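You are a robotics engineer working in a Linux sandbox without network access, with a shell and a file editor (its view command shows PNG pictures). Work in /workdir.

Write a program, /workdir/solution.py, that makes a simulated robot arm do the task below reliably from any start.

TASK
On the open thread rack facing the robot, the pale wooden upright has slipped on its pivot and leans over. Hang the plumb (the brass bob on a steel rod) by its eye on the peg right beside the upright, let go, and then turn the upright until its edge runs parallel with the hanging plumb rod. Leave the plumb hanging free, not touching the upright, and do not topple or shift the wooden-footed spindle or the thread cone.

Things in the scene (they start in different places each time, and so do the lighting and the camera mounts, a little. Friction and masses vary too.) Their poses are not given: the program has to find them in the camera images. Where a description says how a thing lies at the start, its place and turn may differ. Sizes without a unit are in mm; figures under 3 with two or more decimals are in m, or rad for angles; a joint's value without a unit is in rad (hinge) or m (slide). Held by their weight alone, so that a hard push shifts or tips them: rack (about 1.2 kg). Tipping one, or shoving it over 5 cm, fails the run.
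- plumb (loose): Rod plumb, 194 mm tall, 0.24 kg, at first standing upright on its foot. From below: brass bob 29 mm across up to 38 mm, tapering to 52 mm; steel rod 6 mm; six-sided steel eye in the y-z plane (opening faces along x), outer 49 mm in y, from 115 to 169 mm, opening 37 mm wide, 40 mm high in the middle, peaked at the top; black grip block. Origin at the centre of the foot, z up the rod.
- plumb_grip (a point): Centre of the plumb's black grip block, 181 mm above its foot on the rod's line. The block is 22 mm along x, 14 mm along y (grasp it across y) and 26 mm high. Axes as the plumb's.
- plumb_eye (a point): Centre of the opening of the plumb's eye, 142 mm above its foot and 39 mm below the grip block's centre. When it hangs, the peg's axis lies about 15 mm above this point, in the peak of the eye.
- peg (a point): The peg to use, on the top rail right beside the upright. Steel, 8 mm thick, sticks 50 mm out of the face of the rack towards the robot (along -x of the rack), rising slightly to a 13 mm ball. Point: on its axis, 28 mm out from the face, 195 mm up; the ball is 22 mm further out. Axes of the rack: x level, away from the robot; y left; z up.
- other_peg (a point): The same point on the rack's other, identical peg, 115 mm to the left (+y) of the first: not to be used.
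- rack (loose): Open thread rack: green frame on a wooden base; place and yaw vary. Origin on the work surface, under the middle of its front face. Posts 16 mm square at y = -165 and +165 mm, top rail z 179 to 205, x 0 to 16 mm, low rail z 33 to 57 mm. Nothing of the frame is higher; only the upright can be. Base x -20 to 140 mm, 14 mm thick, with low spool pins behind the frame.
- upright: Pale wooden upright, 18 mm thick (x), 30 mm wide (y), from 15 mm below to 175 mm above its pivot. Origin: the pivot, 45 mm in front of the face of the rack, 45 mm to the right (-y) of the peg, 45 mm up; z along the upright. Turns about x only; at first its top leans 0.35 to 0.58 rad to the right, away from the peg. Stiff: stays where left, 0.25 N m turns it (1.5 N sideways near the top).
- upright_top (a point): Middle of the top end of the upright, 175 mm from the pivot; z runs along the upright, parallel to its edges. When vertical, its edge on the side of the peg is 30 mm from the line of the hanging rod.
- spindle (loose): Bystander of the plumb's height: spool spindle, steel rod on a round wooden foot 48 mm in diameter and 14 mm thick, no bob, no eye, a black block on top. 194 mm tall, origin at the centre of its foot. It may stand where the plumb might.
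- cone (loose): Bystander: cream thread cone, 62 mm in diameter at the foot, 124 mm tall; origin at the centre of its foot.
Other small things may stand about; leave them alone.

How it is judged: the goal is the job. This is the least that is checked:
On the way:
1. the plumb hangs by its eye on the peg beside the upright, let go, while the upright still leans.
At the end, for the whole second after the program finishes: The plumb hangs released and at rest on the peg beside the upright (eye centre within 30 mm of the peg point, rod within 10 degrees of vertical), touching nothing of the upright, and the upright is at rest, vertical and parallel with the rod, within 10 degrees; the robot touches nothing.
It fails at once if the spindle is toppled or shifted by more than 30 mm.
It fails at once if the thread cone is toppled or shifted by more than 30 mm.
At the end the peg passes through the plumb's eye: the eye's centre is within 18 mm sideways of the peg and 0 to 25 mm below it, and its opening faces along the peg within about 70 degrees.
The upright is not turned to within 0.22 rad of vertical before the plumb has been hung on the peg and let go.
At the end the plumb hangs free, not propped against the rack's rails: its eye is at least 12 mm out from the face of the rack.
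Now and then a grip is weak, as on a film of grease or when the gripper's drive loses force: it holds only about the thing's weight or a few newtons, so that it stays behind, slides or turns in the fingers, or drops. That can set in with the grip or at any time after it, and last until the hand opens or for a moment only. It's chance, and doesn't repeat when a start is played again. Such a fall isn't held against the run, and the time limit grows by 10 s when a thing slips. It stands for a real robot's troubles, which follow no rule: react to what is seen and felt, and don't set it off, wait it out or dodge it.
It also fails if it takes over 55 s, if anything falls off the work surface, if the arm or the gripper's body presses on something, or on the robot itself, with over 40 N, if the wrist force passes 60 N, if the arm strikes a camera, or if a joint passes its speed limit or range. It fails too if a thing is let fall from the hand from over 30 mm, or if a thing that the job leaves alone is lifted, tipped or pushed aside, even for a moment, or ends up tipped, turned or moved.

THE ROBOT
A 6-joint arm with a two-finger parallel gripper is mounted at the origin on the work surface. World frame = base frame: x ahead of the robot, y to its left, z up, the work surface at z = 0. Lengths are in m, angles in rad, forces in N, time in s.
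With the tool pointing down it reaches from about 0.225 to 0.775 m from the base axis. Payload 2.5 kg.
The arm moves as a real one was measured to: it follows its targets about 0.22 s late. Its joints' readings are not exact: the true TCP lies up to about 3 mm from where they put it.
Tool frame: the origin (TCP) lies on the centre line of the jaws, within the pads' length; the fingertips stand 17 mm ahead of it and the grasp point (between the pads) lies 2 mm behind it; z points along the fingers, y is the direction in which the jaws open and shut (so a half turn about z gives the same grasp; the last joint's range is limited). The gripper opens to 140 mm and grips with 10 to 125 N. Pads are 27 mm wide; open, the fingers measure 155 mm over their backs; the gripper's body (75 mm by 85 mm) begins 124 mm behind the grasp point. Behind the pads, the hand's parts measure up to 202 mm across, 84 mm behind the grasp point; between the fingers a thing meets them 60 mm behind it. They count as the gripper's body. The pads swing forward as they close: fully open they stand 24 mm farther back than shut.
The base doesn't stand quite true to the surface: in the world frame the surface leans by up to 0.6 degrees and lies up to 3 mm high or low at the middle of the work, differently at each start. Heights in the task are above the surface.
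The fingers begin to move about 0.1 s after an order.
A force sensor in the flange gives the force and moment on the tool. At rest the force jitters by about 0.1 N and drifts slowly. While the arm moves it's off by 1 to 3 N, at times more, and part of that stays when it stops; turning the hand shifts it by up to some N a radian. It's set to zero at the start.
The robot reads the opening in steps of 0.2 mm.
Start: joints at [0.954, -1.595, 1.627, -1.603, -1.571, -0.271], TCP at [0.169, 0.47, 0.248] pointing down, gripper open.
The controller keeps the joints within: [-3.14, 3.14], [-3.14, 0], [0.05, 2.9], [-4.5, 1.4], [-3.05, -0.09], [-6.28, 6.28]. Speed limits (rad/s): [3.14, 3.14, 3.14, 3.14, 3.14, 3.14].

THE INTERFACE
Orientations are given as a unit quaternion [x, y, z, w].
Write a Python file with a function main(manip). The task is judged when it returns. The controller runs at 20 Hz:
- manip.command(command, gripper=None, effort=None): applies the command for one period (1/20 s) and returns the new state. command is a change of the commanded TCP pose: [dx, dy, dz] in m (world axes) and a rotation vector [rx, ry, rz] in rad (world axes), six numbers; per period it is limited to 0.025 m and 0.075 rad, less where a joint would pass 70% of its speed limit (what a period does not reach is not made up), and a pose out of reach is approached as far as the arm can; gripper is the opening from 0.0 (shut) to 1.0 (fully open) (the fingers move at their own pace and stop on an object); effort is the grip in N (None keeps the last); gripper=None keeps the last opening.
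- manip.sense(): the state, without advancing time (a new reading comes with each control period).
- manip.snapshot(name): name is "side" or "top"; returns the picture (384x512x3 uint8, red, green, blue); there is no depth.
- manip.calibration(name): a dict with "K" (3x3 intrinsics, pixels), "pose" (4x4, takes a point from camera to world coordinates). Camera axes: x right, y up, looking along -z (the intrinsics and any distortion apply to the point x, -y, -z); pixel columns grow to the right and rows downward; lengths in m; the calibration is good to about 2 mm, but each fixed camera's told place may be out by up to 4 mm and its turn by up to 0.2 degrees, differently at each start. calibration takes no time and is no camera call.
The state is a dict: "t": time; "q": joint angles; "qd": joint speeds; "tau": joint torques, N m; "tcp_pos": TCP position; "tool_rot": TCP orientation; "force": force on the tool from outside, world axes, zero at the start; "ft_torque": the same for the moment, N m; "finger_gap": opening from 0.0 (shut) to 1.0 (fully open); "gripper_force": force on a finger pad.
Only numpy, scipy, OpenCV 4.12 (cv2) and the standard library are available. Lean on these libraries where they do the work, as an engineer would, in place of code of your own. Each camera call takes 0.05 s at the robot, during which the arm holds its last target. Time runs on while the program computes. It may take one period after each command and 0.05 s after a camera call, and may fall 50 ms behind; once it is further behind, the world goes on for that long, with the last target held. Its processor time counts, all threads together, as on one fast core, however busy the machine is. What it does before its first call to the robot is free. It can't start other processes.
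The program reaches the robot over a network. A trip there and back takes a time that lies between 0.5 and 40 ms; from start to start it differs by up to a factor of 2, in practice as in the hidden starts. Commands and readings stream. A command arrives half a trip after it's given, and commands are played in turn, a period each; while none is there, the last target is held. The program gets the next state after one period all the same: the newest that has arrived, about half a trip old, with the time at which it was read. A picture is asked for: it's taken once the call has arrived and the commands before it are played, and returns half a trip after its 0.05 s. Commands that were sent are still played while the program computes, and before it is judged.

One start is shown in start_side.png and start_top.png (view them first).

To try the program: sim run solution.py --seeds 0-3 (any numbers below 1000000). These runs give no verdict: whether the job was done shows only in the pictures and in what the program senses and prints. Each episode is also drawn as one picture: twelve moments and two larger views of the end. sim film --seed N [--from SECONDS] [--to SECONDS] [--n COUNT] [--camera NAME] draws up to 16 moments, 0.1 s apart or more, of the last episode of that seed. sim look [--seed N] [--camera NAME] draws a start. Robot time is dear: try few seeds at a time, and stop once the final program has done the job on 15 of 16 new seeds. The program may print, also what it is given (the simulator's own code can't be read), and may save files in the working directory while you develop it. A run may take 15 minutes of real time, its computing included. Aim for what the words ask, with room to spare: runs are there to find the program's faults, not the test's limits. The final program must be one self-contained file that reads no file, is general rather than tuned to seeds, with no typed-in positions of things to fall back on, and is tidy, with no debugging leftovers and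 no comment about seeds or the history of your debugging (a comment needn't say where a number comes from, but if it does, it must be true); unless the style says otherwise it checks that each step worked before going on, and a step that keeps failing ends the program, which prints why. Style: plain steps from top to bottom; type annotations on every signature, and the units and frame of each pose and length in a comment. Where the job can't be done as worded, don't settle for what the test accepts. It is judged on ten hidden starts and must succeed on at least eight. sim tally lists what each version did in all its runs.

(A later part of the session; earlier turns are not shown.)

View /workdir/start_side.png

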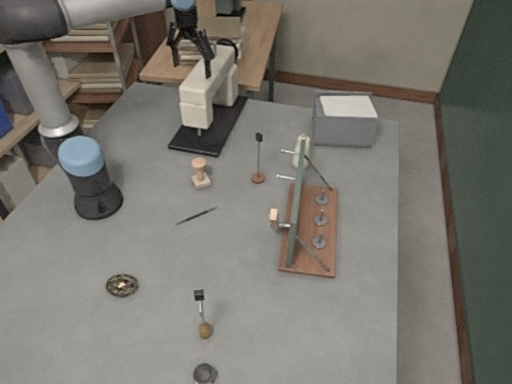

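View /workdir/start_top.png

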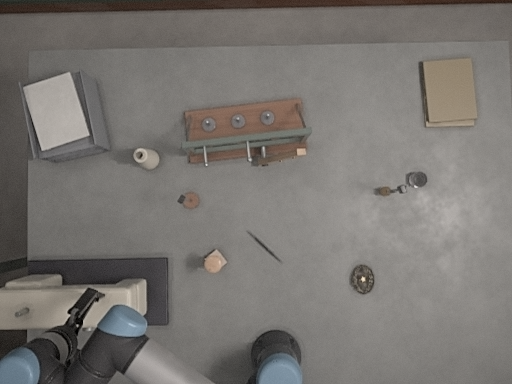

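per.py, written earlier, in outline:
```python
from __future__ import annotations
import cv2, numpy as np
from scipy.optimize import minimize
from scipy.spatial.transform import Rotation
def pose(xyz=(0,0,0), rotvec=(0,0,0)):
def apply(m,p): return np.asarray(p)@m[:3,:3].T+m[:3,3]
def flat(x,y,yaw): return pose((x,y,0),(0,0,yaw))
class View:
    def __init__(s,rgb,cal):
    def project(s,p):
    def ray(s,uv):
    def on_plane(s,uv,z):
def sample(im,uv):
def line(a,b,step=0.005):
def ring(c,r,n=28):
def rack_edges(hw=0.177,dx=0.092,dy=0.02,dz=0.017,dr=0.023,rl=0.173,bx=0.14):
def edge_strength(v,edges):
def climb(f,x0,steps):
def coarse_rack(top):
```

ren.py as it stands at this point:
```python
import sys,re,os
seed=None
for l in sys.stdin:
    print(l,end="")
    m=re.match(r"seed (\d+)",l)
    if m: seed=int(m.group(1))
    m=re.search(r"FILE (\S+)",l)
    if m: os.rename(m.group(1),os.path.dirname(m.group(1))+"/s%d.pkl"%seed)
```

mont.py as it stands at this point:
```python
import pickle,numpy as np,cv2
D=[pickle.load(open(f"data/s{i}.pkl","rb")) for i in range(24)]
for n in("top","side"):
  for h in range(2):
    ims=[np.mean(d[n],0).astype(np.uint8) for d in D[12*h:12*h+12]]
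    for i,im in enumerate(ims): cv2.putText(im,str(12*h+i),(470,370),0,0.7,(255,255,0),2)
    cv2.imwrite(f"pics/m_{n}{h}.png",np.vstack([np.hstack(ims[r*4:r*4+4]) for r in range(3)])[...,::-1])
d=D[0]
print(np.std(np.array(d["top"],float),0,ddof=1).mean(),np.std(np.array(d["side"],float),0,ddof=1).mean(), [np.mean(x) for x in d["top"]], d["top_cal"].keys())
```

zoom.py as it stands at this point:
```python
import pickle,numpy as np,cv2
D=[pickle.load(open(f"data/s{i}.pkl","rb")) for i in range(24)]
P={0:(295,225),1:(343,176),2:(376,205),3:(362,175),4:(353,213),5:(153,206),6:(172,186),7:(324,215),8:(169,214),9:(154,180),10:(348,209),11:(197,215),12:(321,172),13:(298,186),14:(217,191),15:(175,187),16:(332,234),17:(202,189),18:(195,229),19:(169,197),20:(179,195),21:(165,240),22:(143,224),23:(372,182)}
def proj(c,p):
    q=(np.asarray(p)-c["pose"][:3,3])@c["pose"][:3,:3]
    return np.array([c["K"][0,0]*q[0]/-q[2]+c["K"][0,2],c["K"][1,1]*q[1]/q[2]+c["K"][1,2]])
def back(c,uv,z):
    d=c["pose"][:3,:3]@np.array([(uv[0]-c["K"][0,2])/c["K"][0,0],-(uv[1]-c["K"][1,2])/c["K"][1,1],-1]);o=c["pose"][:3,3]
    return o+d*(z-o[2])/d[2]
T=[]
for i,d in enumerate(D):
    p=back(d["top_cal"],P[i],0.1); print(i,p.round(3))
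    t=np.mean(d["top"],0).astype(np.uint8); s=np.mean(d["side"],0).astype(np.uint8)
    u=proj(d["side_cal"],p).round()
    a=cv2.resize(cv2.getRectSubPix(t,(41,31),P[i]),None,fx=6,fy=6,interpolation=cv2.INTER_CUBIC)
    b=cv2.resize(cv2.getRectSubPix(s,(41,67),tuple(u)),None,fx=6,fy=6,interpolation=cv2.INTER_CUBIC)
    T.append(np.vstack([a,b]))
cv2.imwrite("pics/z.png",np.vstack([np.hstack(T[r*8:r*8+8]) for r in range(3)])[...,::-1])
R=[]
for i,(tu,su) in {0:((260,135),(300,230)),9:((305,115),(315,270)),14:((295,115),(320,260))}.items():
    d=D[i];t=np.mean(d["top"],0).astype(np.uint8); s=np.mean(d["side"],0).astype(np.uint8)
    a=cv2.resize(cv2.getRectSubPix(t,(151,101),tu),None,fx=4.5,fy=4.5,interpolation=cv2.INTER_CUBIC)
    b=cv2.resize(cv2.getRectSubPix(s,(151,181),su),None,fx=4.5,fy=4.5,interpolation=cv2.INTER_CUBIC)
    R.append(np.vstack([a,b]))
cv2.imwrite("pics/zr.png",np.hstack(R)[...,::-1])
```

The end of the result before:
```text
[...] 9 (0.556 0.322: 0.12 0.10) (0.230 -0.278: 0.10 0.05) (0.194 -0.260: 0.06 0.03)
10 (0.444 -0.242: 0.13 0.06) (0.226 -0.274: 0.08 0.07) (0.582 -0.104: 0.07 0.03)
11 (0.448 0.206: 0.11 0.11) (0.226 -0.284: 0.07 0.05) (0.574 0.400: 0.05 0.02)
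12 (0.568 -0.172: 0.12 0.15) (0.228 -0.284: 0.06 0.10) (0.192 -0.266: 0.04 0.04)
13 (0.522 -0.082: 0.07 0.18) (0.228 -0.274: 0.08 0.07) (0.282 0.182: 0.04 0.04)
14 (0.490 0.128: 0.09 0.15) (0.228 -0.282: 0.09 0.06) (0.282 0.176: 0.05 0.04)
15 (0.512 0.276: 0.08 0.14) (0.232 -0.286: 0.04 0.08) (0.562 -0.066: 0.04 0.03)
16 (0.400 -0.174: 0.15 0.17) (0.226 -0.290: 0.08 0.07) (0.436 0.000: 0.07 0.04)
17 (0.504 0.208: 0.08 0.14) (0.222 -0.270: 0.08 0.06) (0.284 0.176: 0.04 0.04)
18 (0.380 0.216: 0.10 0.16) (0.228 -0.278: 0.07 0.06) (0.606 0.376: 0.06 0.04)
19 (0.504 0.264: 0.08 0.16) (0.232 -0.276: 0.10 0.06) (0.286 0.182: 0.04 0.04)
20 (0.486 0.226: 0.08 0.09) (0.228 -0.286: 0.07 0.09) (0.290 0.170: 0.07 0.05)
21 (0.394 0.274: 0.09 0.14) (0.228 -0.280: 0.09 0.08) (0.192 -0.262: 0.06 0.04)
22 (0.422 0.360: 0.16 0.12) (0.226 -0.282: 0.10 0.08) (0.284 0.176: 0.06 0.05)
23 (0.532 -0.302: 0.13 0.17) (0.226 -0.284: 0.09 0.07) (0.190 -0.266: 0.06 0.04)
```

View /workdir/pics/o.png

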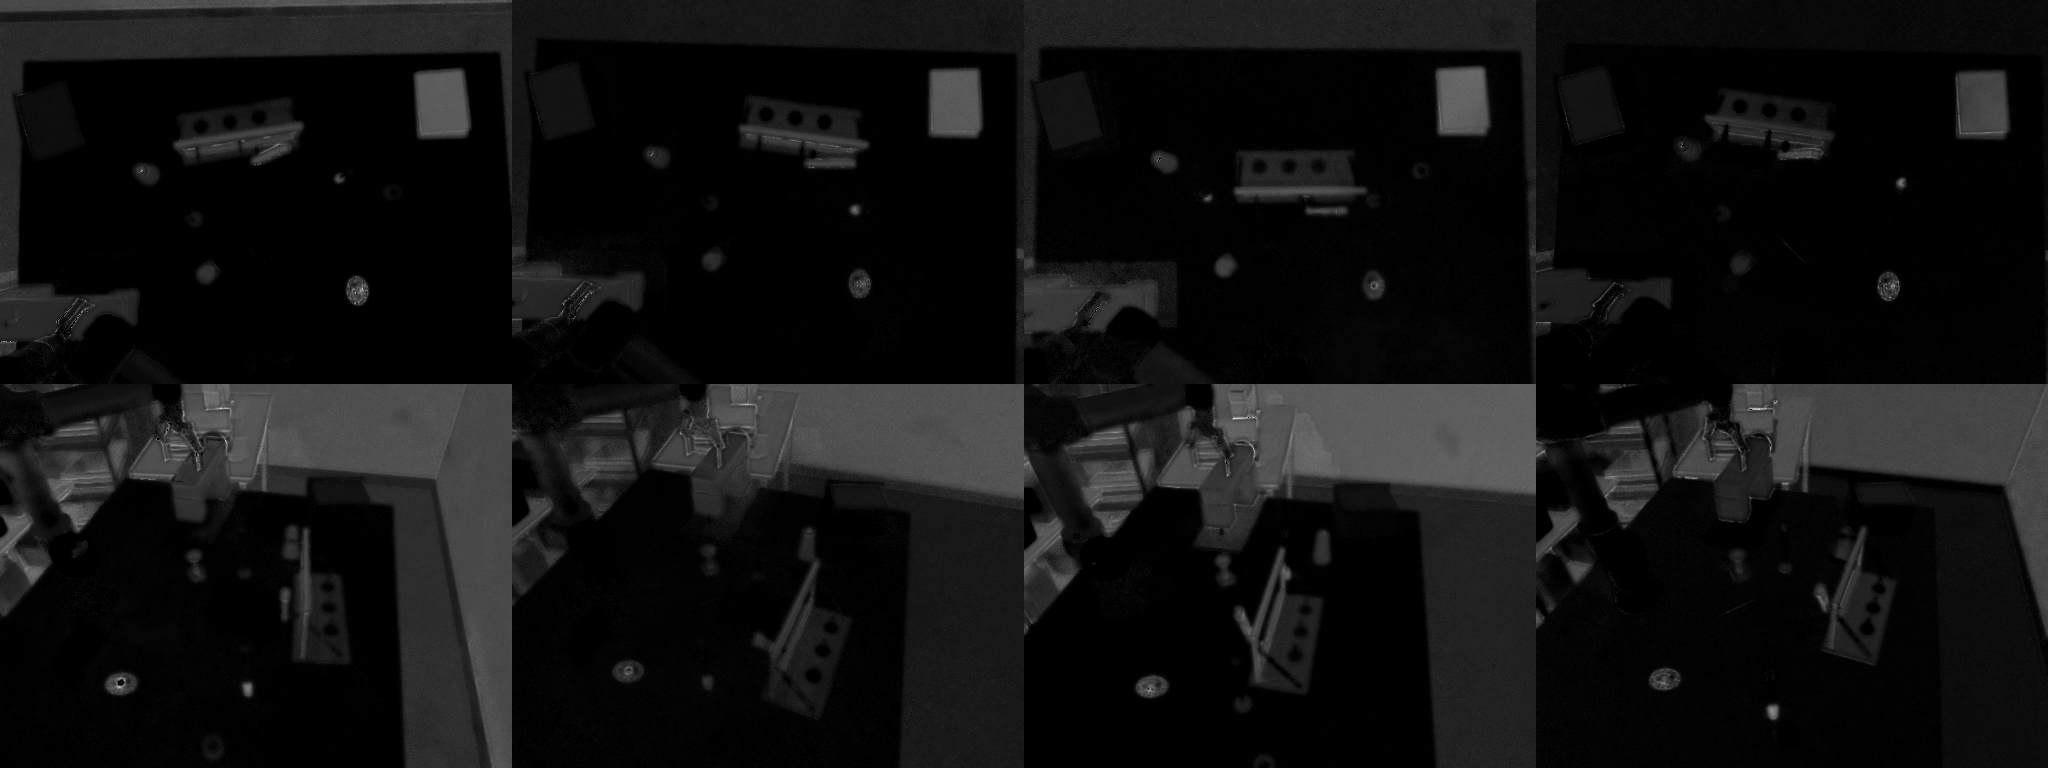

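```bash
cd /workdir; cat >> per.py <<'E'

def box(lo,hi):
    return np.array([[x,y,z] for x in(lo[0],hi[0]) for y in(lo[1],hi[1]) for z in(lo[2],hi[2])],float)
def turned(*prof):
    return np.concatenate([ring((0,0,z),r,12)[:,0] for r,z in prof])
def plumb_parts(t=0.003):
    outer=[(0,.169),(.0245,.1543),(.0245,.1297),(0,.115),(-.0245,.1297),(-.0245,.1543)]
    inner=[(0,.162),(.0185,.1509),(.0185,.1331),(0,.122),(-.0185,.1331),(-.0185,.1509)]
    bars=[np.array([(x,*c) for x in(-t,t) for c in(outer[i],outer[i-1],inner[i],inner[i-1])]) for i in range(6)]
    return [turned((.0145,0),(.0145,.038),(.005,.052)),turned((.003,.052),(.003,.116)),*bars,box((-.011,-.007,.168),(.011,.007,.194)),box((-.011,-.007,.194),(.011,.007,.194))]
PARTS=plumb_parts()
def residual(v):
    if not hasattr(v,"res"):
        u=v.rgb.clip(0,255).astype(np.uint8)
        r,g,b=cv2.split(v.rgb-cv2.medianBlur(u,25))
        d=cv2.merge([(r+g+b)/3,1.5*(r-g),1.5*(g-b)])
        v.res=d/np.sqrt(1+(d*d).sum(-1,keepdims=True)/50**2)
    return v.res
def match(v,poses,parts,reach=4.0):
    pts=[[apply(m,p) for p in parts] for m in poses]
    uv=[[v.project(p) for p in ps] for ps in pts]
    al=np.concatenate([u for us in uv for u in us]);lo=np.floor(al.min(0))-1;w,h=(np.ceil(al.max(0))+2-lo).astype(int)
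    cover=np.zeros((len(poses),len(parts),h*w),np.float32)
    for i in range(len(poses)):
        lab=np.zeros((h*6,w*6),np.uint8)
        for k in np.argsort([-np.linalg.norm(p.mean(0)-v.origin) for p in pts[i]]):
            cv2.fillConvexPoly(lab,cv2.convexHull(np.rint(((uv[i][k]-lo)*6+2.5)*8).astype(np.int32)),int(k)+1,shift=3)
        r,c=np.nonzero(lab)
        cover[i]=np.bincount((lab[r,c].astype(int)-1)*h*w+r//6*w+c//6,minlength=len(parts)*h*w).reshape(len(parts),-1)/36
    used=np.flatnonzero(cover.any((0,1)));cover=cover[...,used]
    g=np.arange(-reach,reach+.1,.5);sh=np.stack(np.meshgrid(g,g),-1).reshape(-1,2)
    px=np.stack([used%w,used//w],-1)+lo
    patch=sample(residual(v),px[:,None]+sh).reshape(len(used),-1)
    b=cover@patch
    a=np.linalg.inv(cover@cover.transpose(0,2,1)+0.5*np.eye(len(parts),dtype=np.float32))@b
    gain=(a*b).reshape(len(poses),len(parts),len(sh),3).sum(-1)
    tot=gain.sum(1);j=tot.argmax(1);i=np.arange(len(poses))
    return tot[i,j],sh[j],gain[i,:,j]
def bob_candidates(vs,z=0.025,n=3):
    xs=np.arange(0.15,0.85,0.003);ys=np.arange(-0.55,0.55,0.003)
    G=np.stack(np.broadcast_arrays(xs[:,None],ys[None],z),-1);s=0
    for v in vs:
        y,rg,gb=cv2.split(v.image)
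        o=sample(np.clip((gb-0.3*rg)/(y+80),0,None),v.project(G))
        s=s+cv2.GaussianBlur(o,(0,0),2.7)-cv2.GaussianBlur(o,(0,0),7)
    out=[]
    for k in range(n):
        j=np.unravel_index(s.argmax(),s.shape);out.append((G[j],s[j]));cv2.circle(s,(int(j[1]),int(j[0])),14,-1,-1)
    return out
def overlay(v,m,sh,size=(41,67),at=(0,0,.1),k=6):
    c=v.project(apply(m,at)).round()
    im=cv2.resize(cv2.getRectSubPix(v.rgb,size,tuple(c)).clip(0,255).astype(np.uint8),None,fx=k,fy=k,interpolation=cv2.INTER_CUBIC)
    for p in PARTS:
        u=(v.project(apply(m,p))+sh-c+(np.array(size)-1)/2+.5)*k-.5
        cv2.polylines(im,[cv2.convexHull(np.rint(u).astype(np.int32))],True,(255,255,0))
    return im
E
cat > t3.py <<'E'
from per import *
import pickle,time
np.set_printoptions(suppress=True,linewidth=200)
D=[pickle.load(open(f"data/s{i}.pkl","rb")) for i in range(24)]
V=[[View(np.mean(d[n][:2],0),d[n+"_cal"]) for n in("top","side")] for d in D]
T=[];yaws=np.radians(np.arange(-90,90,7.5))
for i,vs in enumerate(V):
    t0=time.process_time()
    for k,(p,s) in enumerate(bob_candidates(vs)):
        H=[flat(p[0],p[1],a) for a in yaws]
        r=[match(v,H,PARTS) for v in vs]
        j=(r[0][0]+r[1][0]).argmax()
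        print(i if k==0 else "  ",p[:2].round(3),round(s,3),"yaw",np.degrees([yaws[j],yaws[r[0][0].argmax()],yaws[r[1][0].argmax()]]).round(),[ (np.array([x[2][j][0],x[2][j][1],x[2][j][2:8].sum(),x[2][j][8:].sum()])/1000).round().astype(int).tolist() for x in r],r[0][1][j],r[1][1][j])
        if k==0:T.append(np.vstack([overlay(vs[0],H[j],r[0][1][j],(41,31)),overlay(vs[1],H[j],r[1][1][j])]))
print(time.process_time()-t0)
cv2.imwrite("pics/z.png",np.vstack([np.hstack(T[r*8:r*8+8]) for r in range(3)])[...,::-1])
E
OMP_NUM_THREADS=1 OPENBLAS_NUM_THREADS=1 python3 t3.py
```

View /workdir/pics/z.png

```text
0 [ 0.42  -0.082] 0.151 yaw [22. 22. 22.] [[25, 1, 26, 41], [194, 31, 45, 120]] [ 1. -1.] [-1.  0.]
   [ 0.228 -0.277] 0.089 yaw [53. 60. 45.] [[6, 8, 49, 10], [21, 6, 0, 0]] [-4. -3.] [-4.  4.]
   [0.282 0.182] 0.069 yaw [-53. -53. -60.] [[45, 4, 44, 43], [28, 9, 59, 1]] [ 3. -4.] [1. 4.]
1 [ 0.555 -0.22 ] 0.139 yaw [22. 22. 22.] [[75, 0, 15, 42], [194, 18, 19, 97]] [-1.  0.] [1. 2.]
   [ 0.216 -0.265] 0.096 yaw [ 38.  38. -60.] [[3, 1, 58, 20], [30, 1, 0, 1]] [-4.  0.] [-4.  4.]
   [0.285 0.182] 0.084 yaw [-38. -38. -22.] [[69, 7, 70, 78], [97, 18, 36, 5]] [1. 0.] [-1. -3.]
2 [ 0.486 -0.322] 0.202 yaw [7. 7. 7.] [[67, 0, 29, 68], [160, 13, 25, 133]] [0. 1.] [0. 0.]
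   [ 0.234 -0.277] 0.095 yaw [60. 60. 45.] [[47, 11, 28, 0], [20, 4, 0, 0]] [ 0. -4.] [-4.  4.]
   [0.291 0.179] 0.082 yaw [-60. -45. -68.] [[83, 5, 68, 82], [43, 20, 60, 2]] [ 2. -2.] [1. 4.]
3 [ 0.552 -0.253] 0.193 yaw [-22. -22. -22.] [[52, 3, 21, 41], [165, 31, 77, 165]] [0. 1.] [0. 0.]
   [ 0.234 -0.283] 0.096 yaw [68. 60. 38.] [[49, 7, 35, 2], [27, 4, 0, 0]] [-2. -4.] [-4.  4.]
   [0.291 0.167] 0.088 yaw [-75. -53. -75.] [[62, 4, 47, 65], [59, 24, 37, 0]] [-2.  0.] [1. 4.]
4 [ 0.459 -0.235] 0.162 yaw [-22. -30. -15.] [[76, 6, 30, 78], [188, 27, 52, 138]] [ 0. -2.] [0. 1.]
   [ 0.222 -0.277] 0.092 yaw [45. 45. 45.] [[10, 8, 48, 6], [37, 10, 0, 0]] [-4. -4.] [-4.  4.]
   [0.282 0.182] 0.066 yaw [-60. -60.  82.] [[39, 3, 41, 51], [19, 14, 14, 0]] [ 2. -4.] [0. 4.]
5 [0.465 0.317] 0.199 yaw [60. 60. 60.] [[108, 11, 64, 76], [154, 24, 45, 75]] [0. 0.] [ 0. -1.]
   [ 0.225 -0.274] 0.098 yaw [60. 60. 82.] [[10, 5, 41, 13], [19, 3, 0, 3]] [-4. -4.] [-4.  4.]
   [0.285 0.176] 0.083 yaw [-53. -45. -75.] [[81, 8, 72, 84], [24, 8, 84, 0]] [ 0. -2.] [1. 4.]
6 [0.534 0.257] 0.155 yaw [22. 30. 22.] [[78, 4, 34, 80], [155, 18, 17, 86]] [-1.  1.] [ 1. -2.]
   [ 0.231 -0.283] 0.084 yaw [45. 60. 45.] [[34, 5, 30, 0], [83, 25, 0, 0]] [-2. -4.] [-4.  4.]
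   [ 0.495 -0.274] 0.073 yaw [22. 45. 22.] [[61, 2, 9, 63], [63, 17, 20, 143]] [-1.  4.] [-2. -2.]
7 [ 0.453 -0.142] 0.203 yaw [75. 75. 75.] [[49, 2, 13, 52], [113, 8, 50, 102]] [1. 0.] [-1.  0.]
   [ 0.231 -0.28 ] 0.11 yaw [60. 60. 45.] [[40, 5, 32, 0], [24, 3, 0, 0]] [-1. -4.] [-4.  4.]
   [0.285 0.179] 0.094 yaw [-60. -60. -60.] [[69, 5, 50, 61], [26, 21, 33, 0]] [ 3. -4.] [2. 4.]
8 [0.438 0.251] 0.148 yaw [-22. -22. -22.] [[64, 3, 21, 70], [90, 14, 11, 61]] [-2.  0.] [ 0. -1.]
   [ 0.225 -0.286] 0.1 yaw [38. 30. 45.] [[46, 4, 37, 0], [44, 11, 0, 0]] [-2. -4.] [-4.  4.]
   [0.282 0.179] 0.077 yaw [-45. -30. -90.] [[69, 4, 58, 62], [67, 28, 12, 0]] [ 4. -3.] [-3.  1.]
9 [0.555 0.323] 0.145 yaw [45. 45. 45.] [[111, 11, 37, 83], [137, 16, 27, 82]] [ 0. -2.] [-1.  0.]
   [ 0.231 -0.277] 0.075 yaw [45. 45. 45.] [[31, 4, 24, 0], [15, 1, 0, 0]] [ 0. -4.] [4. 4.]
   [0.282 0.179] 0.061 yaw [-45. -38. -53.] [[58, 6, 55, 55], [17, 8, 55, 0]] [ 1. -4.] [1. 4.]
10 [ 0.444 -0.244] 0.13 yaw [-60. -60. -60.] [[64, 5, 35, 39], [92, 14, 57, 45]] [ 0. -1.] [ 0. -1.]
   [ 0.225 -0.271] 0.093 yaw [ 82.  82. -75.] [[8, 3, 48, 15], [12, 2, 8, 2]] [-4. -4.] [4. 4.]
   [0.282 0.185] 0.069 yaw [-68. -45. -90.] [[32, 6, 39, 56], [42, 25, 45, 1]] [ 4. -4.] [1. 4.]
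11 [0.447 0.206] 0.147 yaw [82. 82. 82.] [[70, 1, 15, 58], [80, 2, 7, 39]] [-2.  1.] [ 1. -1.]
   [ 0.228 -0.283] 0.068 yaw [45. 60. 45.] [[54, 13, 29, 0], [52, 10, 0, 0]] [-2. -4.] [-4.  4.]
   [ 0.465 -0.259] 0.057 yaw [ 22. -22.  22.] [[67, 4, 19, 67], [58, 12, 18, 130]] [-2.  3.] [-1.  0.]
12 [ 0.567 -0.172] 0.188 yaw [-68. -68. -68.] [[104, 9, 49, 84], [155, 6, 21, 104]] [-1.  0.] [-1.  0.]
   [ 0.228 -0.28 ] 0.09 yaw [53. 53. 38.] [[34, 6, 26, 0], [30, 7, 0, 0]] [-3. -4.] [-4.  4.]
   [0.279 0.182] 0.074 yaw [-30. -22.  82.] [[71, 3, 53, 55], [73, 31, 12, 0]] [ 4. -4.] [0. 3.]
13 [ 0.522 -0.082] 0.159 yaw [0. 0. 0.] [[40, 1, 19, 60], [218, 25, 59, 108]] [-1. -3.] [0. 0.]
   [ 0.228 -0.271] 0.084 yaw [45. 45. 38.] [[3, 1, 54, 23], [20, 6, 0, 0]] [-4. -2.] [4. 4.]
   [0.282 0.182] 0.073 yaw [-60. -38. -68.] [[77, 8, 52, 48], [59, 19, 64, 0]] [ 1. -4.] [0. 4.]
14 [0.489 0.128] 0.168 yaw [53. 53. 53.] [[39, 0, 32, 71], [112, 21, 25, 94]] [-2.  1.] [1. 0.]
   [ 0.228 -0.28 ] 0.077 yaw [45. 53. 45.] [[55, 11, 24, 0], [32, 4, 0, 0]] [-1. -4.] [-4.  4.]
   [0.282 0.179] 0.073 yaw [-38. -45.  -7.] [[68, 4, 53, 50], [60, 26, 9, 1]] [ 2. -3.] [3. 3.]
15 [0.51  0.278] 0.156 yaw [-60. -60. -60.] [[53, 6, 27, 56], [94, 14, 13, 73]] [-1.  0.] [0. 0.]
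   [ 0.231 -0.283] 0.071 yaw [53. 60. 45.] [[29, 11, 23, 0], [41, 6, 0, 0]] [-3. -4.] [-4.  4.]
   [0.282 0.182] 0.058 yaw [-38. -38.  82.] [[82, 5, 57, 59], [72, 29, 11, 0]] [ 4. -3.] [2. 3.]
16 [ 0.399 -0.175] 0.208 yaw [53. 53. 53.] [[101, 9, 60, 78], [165, 20, 28, 144]] [0. 0.] [1. 0.]
   [ 0.228 -0.289] 0.079 yaw [60. 60. 45.] [[61, 21, 37, 0], [61, 4, 0, 0]] [-3. -4.] [-4.  0.]
   [0.435 0.005] 0.059 yaw [82. 82. 38.] [[15, 0, 27, 41], [2, 12, 79, 9]] [1. 0.] [-4.  4.]
17 [0.504 0.209] 0.154 yaw [75. 75. 75.] [[70, 6, 54, 69], [167, 23, 63, 86]] [0. 1.] [0. 0.]
   [ 0.222 -0.268] 0.072 yaw [45. 45.  7.] [[3, 0, 42, 19], [22, 0, 0, 0]] [-4. -1.] [ 4. -3.]
   [0.282 0.179] 0.067 yaw [-45. -45. -90.] [[44, 5, 62, 59], [34, 21, 29, 0]] [ 0. -2.] [-1. -2.]
18 [0.378 0.218] 0.17 yaw [22. 22. 22.] [[29, 0, 30, 72], [137, 26, 29, 25]] [ 1. -1.] [ 0. -1.]
   [ 0.228 -0.277] 0.082 yaw [45. 45. 45.] [[3, 7, 40, 6], [48, 5, 0, 0]] [-4. -2.] [-4.  4.]
   [0.282 0.188] 0.074 yaw [-53. -53. -22.] [[74, 8, 66, 62], [92, 20, 2, 1]] [ 4. -3.] [-1. -4.]
19 [0.504 0.266] 0.155 yaw [ -7.  -7. -15.] [[58, 1, 11, 55], [94, 13, 9, 77]] [-1.  0.] [0. 0.]
   [ 0.231 -0.274] 0.088 yaw [38. 38. 45.] [[52, 5, 31, 0], [26, 5, 0, 0]] [ 1. -4.] [4. 4.]
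   [ 0.438 -0.181] 0.079 yaw [30. 45. 22.] [[57, 6, 30, 65], [113, 14, 24, 108]] [-3.  1.] [-2.  0.]
20 [0.486 0.227] 0.115 yaw [15. 22. 15.] [[51, 1, 14, 71], [72, 14, 15, 79]] [-1. -1.] [1. 0.]
   [0.288 0.17 ] 0.093 yaw [-82. -15. -90.] [[63, 4, 26, 80], [53, 27, 28, 1]] [3. 1.] [-2.  0.]
   [ 0.228 -0.286] 0.091 yaw [45. 45. 45.] [[32, 9, 29, 0], [38, 9, 0, 0]] [-2. -4.] [-4.  4.]
21 [0.393 0.275] 0.152 yaw [ 82.  75. -90.] [[77, 8, 31, 60], [119, 24, 18, 59]] [-1. -2.] [0. 1.]
   [ 0.228 -0.28 ] 0.09 yaw [22. 30. 53.] [[45, 6, 17, 1], [35, 3, 0, 0]] [-1. -4.] [-4.  4.]
   [0.282 0.179] 0.071 yaw [-30. -30. -30.] [[56, 4, 49, 43], [61, 17, 3, 3]] [ 0. -4.] [-1. -4.]
22 [0.42  0.362] 0.193 yaw [38. 30. 38.] [[95, 8, 18, 88], [84, 9, 21, 77]] [ 0. -1.] [0. 0.]
   [ 0.228 -0.28 ] 0.101 yaw [ 60.  60. -68.] [[44, 7, 30, 0], [19, 1, 0, 0]] [-1. -4.] [-4.  4.]
   [0.282 0.176] 0.083 yaw [-60. -45. -75.] [[74, 3, 63, 68], [22, 21, 43, 0]] [ 1. -4.] [1. 4.]
23 [ 0.531 -0.301] 0.2 yaw [ 30. -82.  15.] [[98, 5, 25, 83], [172, 20, 21, 157]] [ 0. -1.] [-1.  0.]
   [ 0.225 -0.283] 0.082 yaw [38. 38. 45.] [[47, 8, 21, 0], [31, 3, 0, 0]] [-1. -4.] [-4.  4.]
   [0.279 0.176] 0.072 yaw [-38. -38.  -7.] [[80, 5, 60, 59], [58, 23, 14, 0]] [ 2. -4.] [3. 2.]
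0.9016584329999944
```

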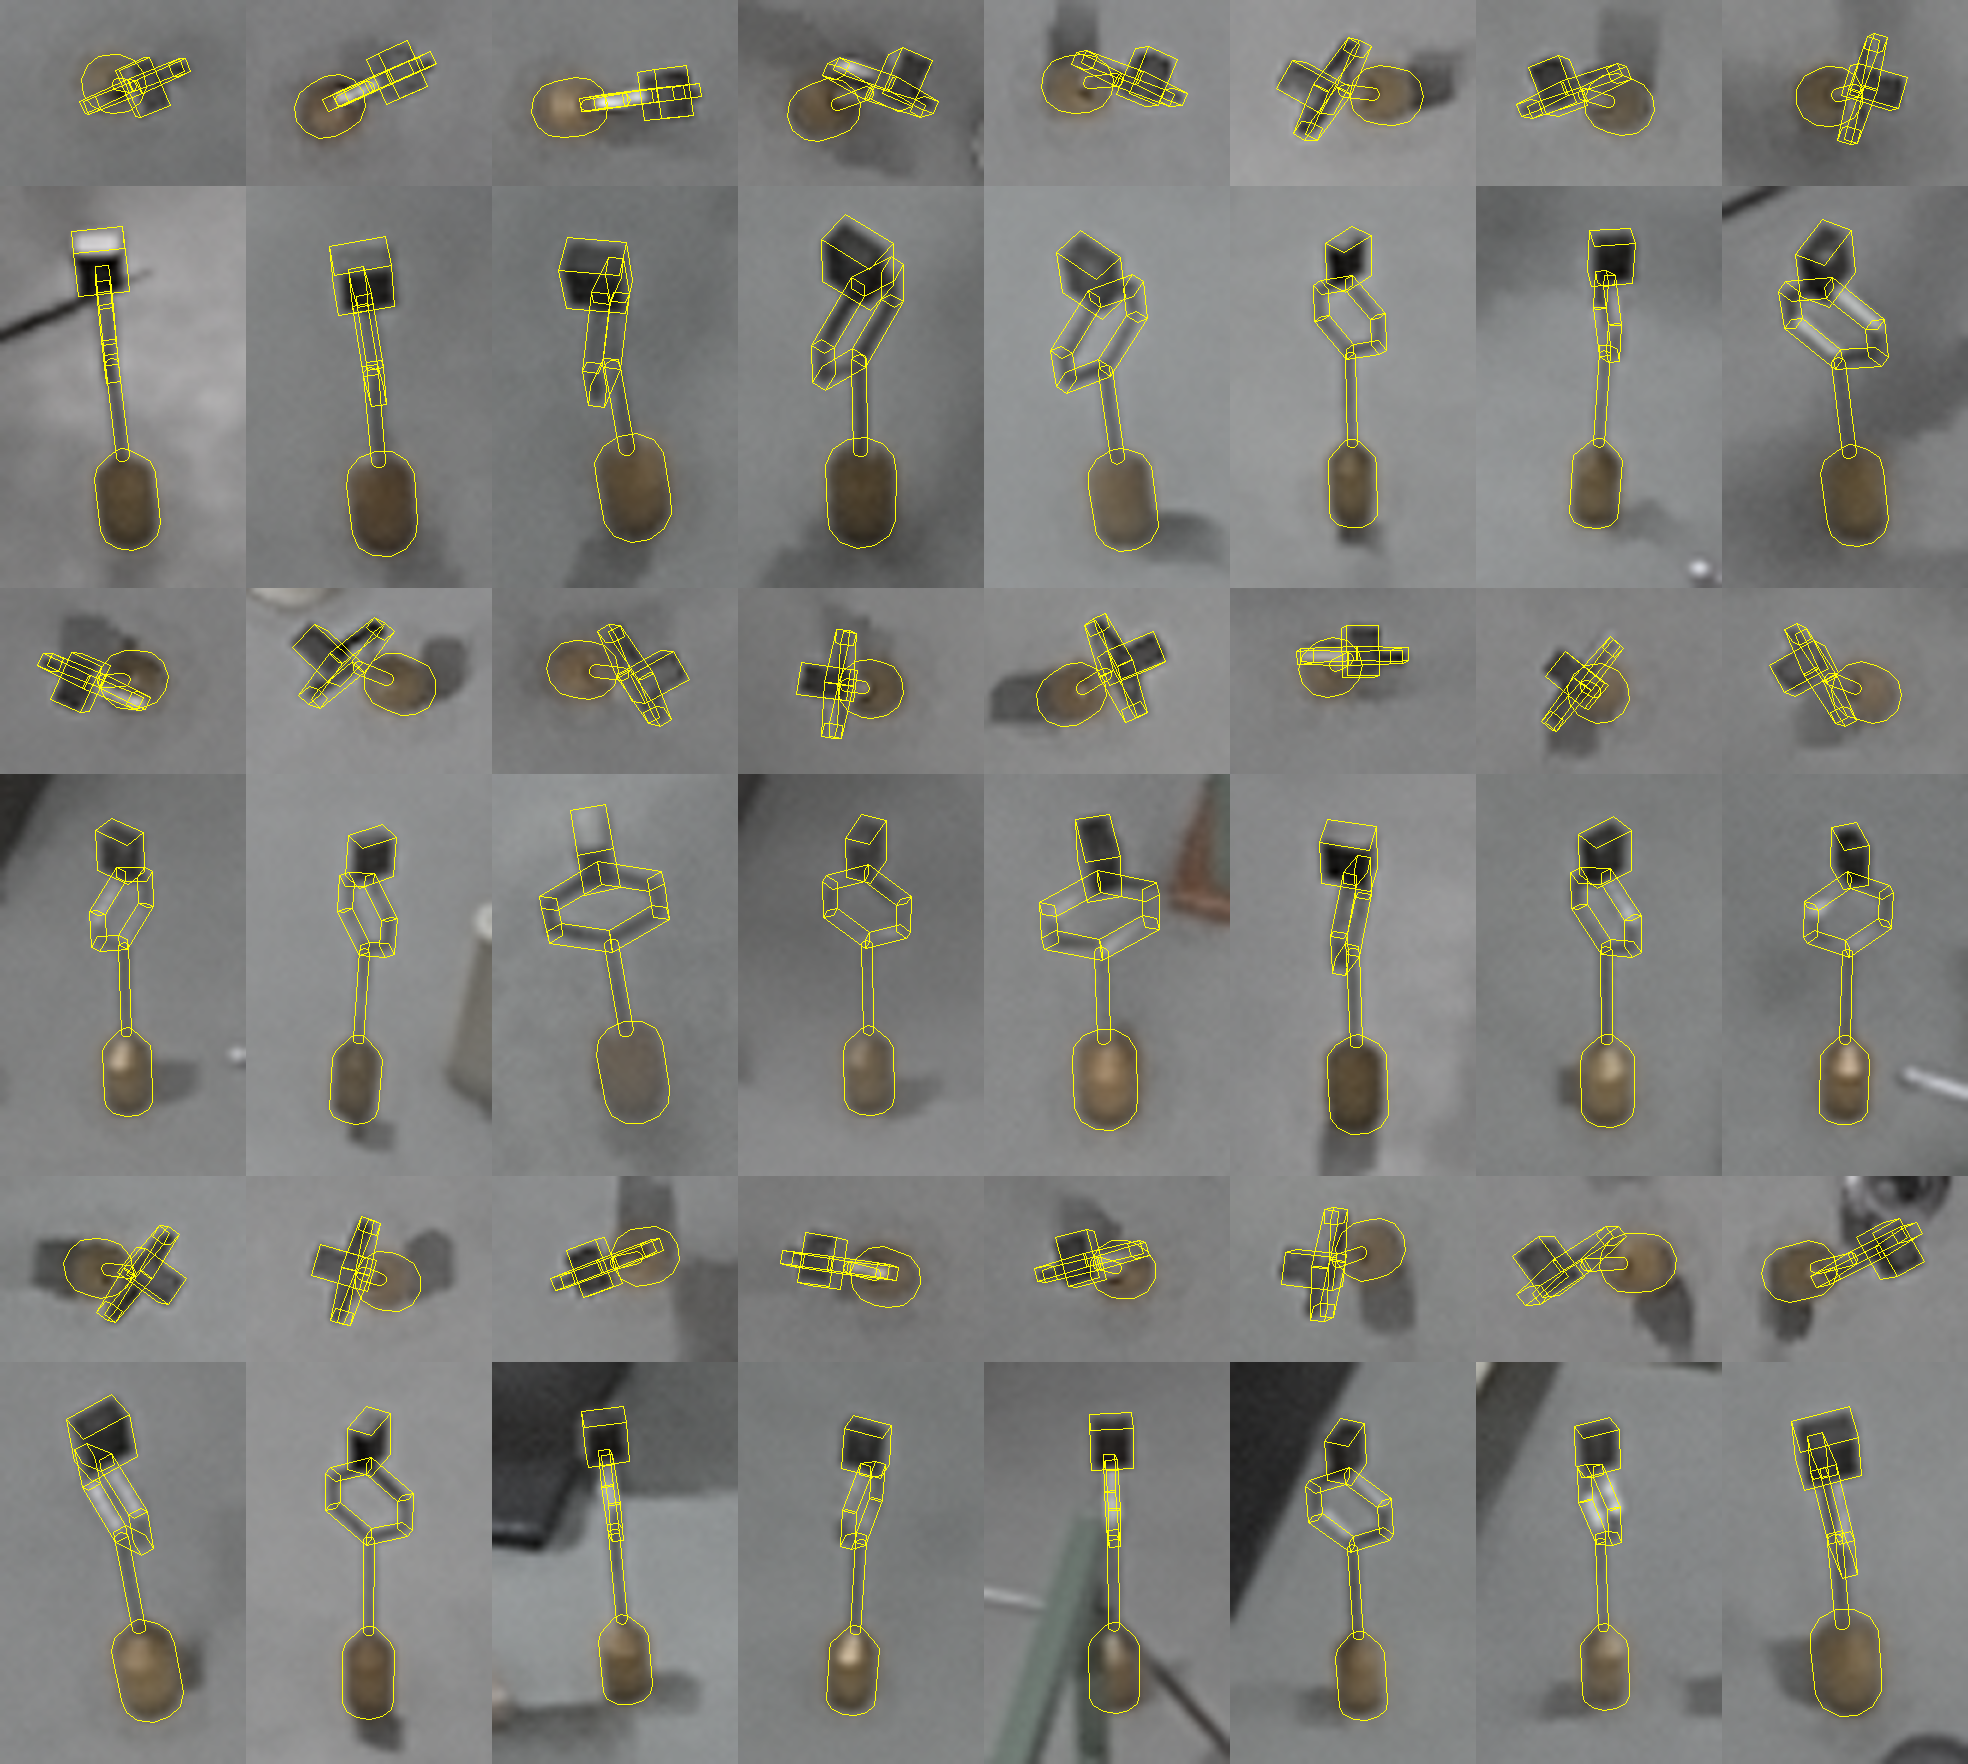

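```bash
cd /workdir; cat > v1.py <<'E'
import sys; sys.path.insert(0,"/workdir")
from per import *
from scipy.ndimage import gaussian_filter1d
from scipy.spatial.transform import Slerp
E_RACK=rack_edges(.1795,.09,.02,.02,.02,.173,.14)
DOWN=np.diag([1.,-1,-1,1])
def upright_pose(lean): return pose((-.045,-.045,.045),(lean,0,0))
def up_edges():
    c=[(-.009,-.015),(.009,-.015),(.009,.015),(-.009,.015)]
    return np.concatenate([line((*c[i],.175),(*c[i-1],.175),.002) for i in range(4)]+[line((*c[i],.0),(*c[i],.175),.012) for i in range(4)])
E_UP=up_edges()
def lean_of(vs,rs):
    a=np.arange(-.2,.7,.01)
    s=np.array([[edge_strength(v,apply(flat(*r)@upright_pose(x),E_UP)) for x in a] for v,r in zip(vs,rs)])
    print("lean",a[s.argmax(1)].round(2),s.max(1).round(2))
    return a[s.sum(0).argmax()]
def tri(vs,pts,z):
    A=np.diag([0,0,1/.002**2]);b=A@[0,0,z]
    for v,p in zip(vs,pts):
        d=(p-v.origin)/np.linalg.norm(p-v.origin);M=(np.eye(3)-np.outer(d,d))/.003**2;A=A+M;b=b+M@p
    return np.linalg.solve(A,b)
class Arm:
    def __init__(s,m): s.m=m;s.state=m.sense();s.target=s.tcp()
    def tcp(s): return pose(s.state["tcp_pos"],Rotation.from_quat(s.state["tool_rot"]).as_rotvec())
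    def step(s,t,**k):
        s.state=s.m.command(np.r_[t[:3,3]-s.target[:3,3],Rotation.from_matrix(t[:3,:3]@s.target[:3,:3].T).as_rotvec()],**k);s.target=t
    def wait(s,T,**k):
        for _ in range(round(T*20)): s.step(s.target,**k)
    def move(s,*goals,speed=.4,guard=None,settle=.35):
        P=np.array([s.target,*goals]);R=Rotation.from_matrix(P[:,:3,:3])
        dur=np.maximum(np.linalg.norm(np.diff(P[:,:3,3],axis=0),axis=1)/speed,(R[1:]*R[:-1].inv()).magnitude()/1.2)+1e-3
        T=np.r_[0,np.cumsum(dur)];t=np.clip(np.arange(-.2,T[-1]+.25,.05),0,T[-1])
        sm=lambda x:gaussian_filter1d(x,2,axis=0,mode="nearest",truncate=2)
        X=sm(np.stack([np.interp(t,T,P[:,k,3]) for k in range(3)],1));Q=Slerp(T,R)(np.clip(sm(t),0,T[-1])).as_rotvec()
        for x,q in zip(X,Q):
            s.step(pose(x,q))
            if guard and guard(): return False
        s.wait(settle);return True
def look(m): return [View(np.mean([m.snapshot(n) for _ in range(2)],0),m.calibration(n)) for n in("top","side")]
def near(arm,T):
    return max((T,T@flat(0,0,np.pi)),key=lambda t:t[:3,0]@arm.target[:3,0])
def main(m):
    vs=look(m);p,q=coarse_rack(vs[0]);a,_=fit_rack(vs[0],p,E_RACK);b,_=fit_rack(vs[1],a,E_RACK,(0,));rs=[a,b]
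    PEG=np.array([-.028,0,.195]);peg=tri(vs,[apply(flat(*r),PEG) for r in rs],.195)
    rack=pose(peg,(0,0,(a[2]+b[2])/2))@pose(-PEG);lean=lean_of(vs,rs)
    p,_=bob_candidates(vs)[0];yaws=np.radians(np.arange(-90,90,7.5));H=[flat(p[0],p[1],x) for x in yaws]
    r=[match(v,H,PARTS) for v in vs];j=(r[0][0]+r[1][0]).argmax()
    g=tri(vs,[v.on_plane(v.project(apply(H[j],[0,0,.15]))+x[1][j],.15) for v,x in zip(vs,r)],.15)
    pl=pose(g-[0,0,.15],(0,0,yaws[j]));print("rack",rack[:3,3],"plumb",pl[:3,3],yaws[j])
    arm=Arm(m);m.mark("go")
    hold=pose((0,0,.189))@DOWN
    grasp=near(arm,pl@hold);up=lambda T,d:pose((0,0,d))@T
    arm.wait(.05,gripper=.05/.14,effort=40)
    arm.move(up(arm.target,.06),up(grasp,.11),up(grasp,.04),settle=0)
    arm.move(grasp,speed=.1);m.mark("at grasp");m.snapshot("side")
    arm.wait(1.0,gripper=0);m.mark("closed");m.snapshot("side")
    inr=apply(np.linalg.inv(rack),pl[:3,3]);z=.195+.047
    at=lambda x,y,z:near(arm,rack@pose((x,y,z))@DOWN)
    via=at(min(inr[0],-.12),inr[1],z)
    arm.move(up(grasp,.053),via,at(-.12,0,z),speed=.2);m.mark("pre");look(m)
    arm.move(at(-.07,0,z),speed=.1,settle=0);m.mark("thread")
    arm.move(at(-.028,0,z),speed=.04);m.mark("threaded");m.snapshot("side")
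    f0=arm.state["force"][2]
    ok=arm.move(at(-.028,0,z-.025),speed=.01,guard=lambda:arm.state["force"][2]-f0>2.5);m.mark("contact %s %.4f"%(not ok,z+rack[2,3]-arm.tcp()[2,3]))
    arm.step(arm.tcp());arm.wait(.4);m.mark("open")
    arm.wait(.7,gripper=.045/.14)
    lk=pose((.3,peg[1],.33),(0,0,np.pi/2))@DOWN
    arm.move(up(arm.target,.06),speed=.15,settle=0);lk=near(arm,lk);arm.move(lk);m.mark("look")
    vs=look(m);lean=lean_of(vs,rs);arm.wait(.05,gripper=.005/.14)
    def push(l,back=0):
        c=apply(upright_pose(l),[0,-.015,.175]);return near(arm,rack@pose(c+[0,-.0135-back,0],(0,0,np.pi/2))@DOWN)
    for goal in(.06,0):
        s=push(lean,.012);arm.move(pose((0,0,.28-s[2,3]))@s,settle=0);arm.move(s,speed=.15,settle=.1);m.mark("push")
        arm.move(*[push(l) for l in np.linspace(lean,goal,6)],speed=.06);m.mark("pushed");m.snapshot("side")
        e=push(goal,.01);arm.move(e,up(e,.08),speed=.15,settle=0);arm.move(lk);m.mark("look")
        vs=look(m);lean=lean_of(vs,rs)
E
cat > harness.py <<'E'
import pickle,numpy as np,traceback
class Rec:
    def __init__(s,m): s.m=m;s.log=[];s.pics=[];s.marks=[];s.cal={n:m.calibration(n) for n in("top","side")};s.g=None;s.hook=None
    def command(s,c,gripper=None,effort=None):
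        if gripper is not None:s.g=gripper
        if s.hook: gripper,effort=s.hook(s,gripper,effort)
        st=s.m.command(c,gripper=gripper,effort=effort);s.log.append(dict(st,cmd=np.array(c),g=s.g));return st
    def sense(s): return s.m.sense()
    def snapshot(s,n):
        p=s.m.snapshot(n);s.pics.append((n,s.m.sense(),p));return p
    def calibration(s,n): return s.cal[n]
    def mark(s,t):
        st=s.m.sense();s.marks.append((st["t"],t));print("%.2f %s"%(st["t"],t),st["tcp_pos"].round(4),st["force"].round(1),"gap %.1f"%(st["finger_gap"]*140),"gf %.0f"%st["gripper_force"])
def run(main,m,hook=None):
    r=Rec(m);r.hook=hook
    try: main(r)
    except Exception: print(traceback.format_exc())
    fn="/workdir/logs/tmp_%d.pkl"%abs(hash(r.cal["top"]["pose"].tobytes()))
    pickle.dump(dict(log=r.log,pics=r.pics,marks=r.marks,cal=r.cal),open(fn,"wb"));print("FILE",fn)
E
mkdir -p logs; cat > dev1.py <<'E'
import sys; sys.path.insert(0,"/workdir")
import v1,harness
def main(m): harness.run(v1.main,m)
E
time sim run dev1.py --seeds 0-1 | python3 ren.py
```

```text
seed 0: stopped at 0.93 s: the force at the wrist passed 60 N (0.93 s, 0.41 s of it while the program computed)
  peaks (forces smoothed over 0.04 s; joint_speed as a share of its limit): {'wrist_N': 62.73, 'joint_speed': 0.04}
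  printed:
    lean [0.3  0.44] [5.48 5.49]
    rack [ 6.34255784e-01  1.44525392e-02 -2.27422992e-04] plumb [ 0.42036057 -0.08439671  0.00050782] 0.39269908169872414
    0.68 go [0.1695 0.4704 0.2482] [-0.   0.1  0.2] gap 140.0 gf 0
seed 1: stopped at 0.95 s: the force at the wrist passed 60 N (0.95 s, 0.38 s of it while the program computed)
  peaks (forces smoothed over 0.04 s; joint_speed as a share of its limit): {'wrist_N': 60.19, 'joint_speed': 0.06}
  printed:
    lean [0.35 0.4 ] [5.67 6.26]
    rack [ 0.64870461  0.07580355 -0.00182755] plumb [ 0.55659256 -0.22025491 -0.00121629] 0.39269908169872414
    0.64 go [0.1695 0.4704 0.2482] [-0.   0.1  0.1] gap 140.0 gf 0
seed 0 drawn, picture: /workdir/pics/film_28_0.png
seed 1 drawn, picture: /workdir/pics/film_28_1.png
2 run

real	0m27.289s
user	0m0.113s
sys	0m0.092s
```

View /workdir/pics/film_28_0.png

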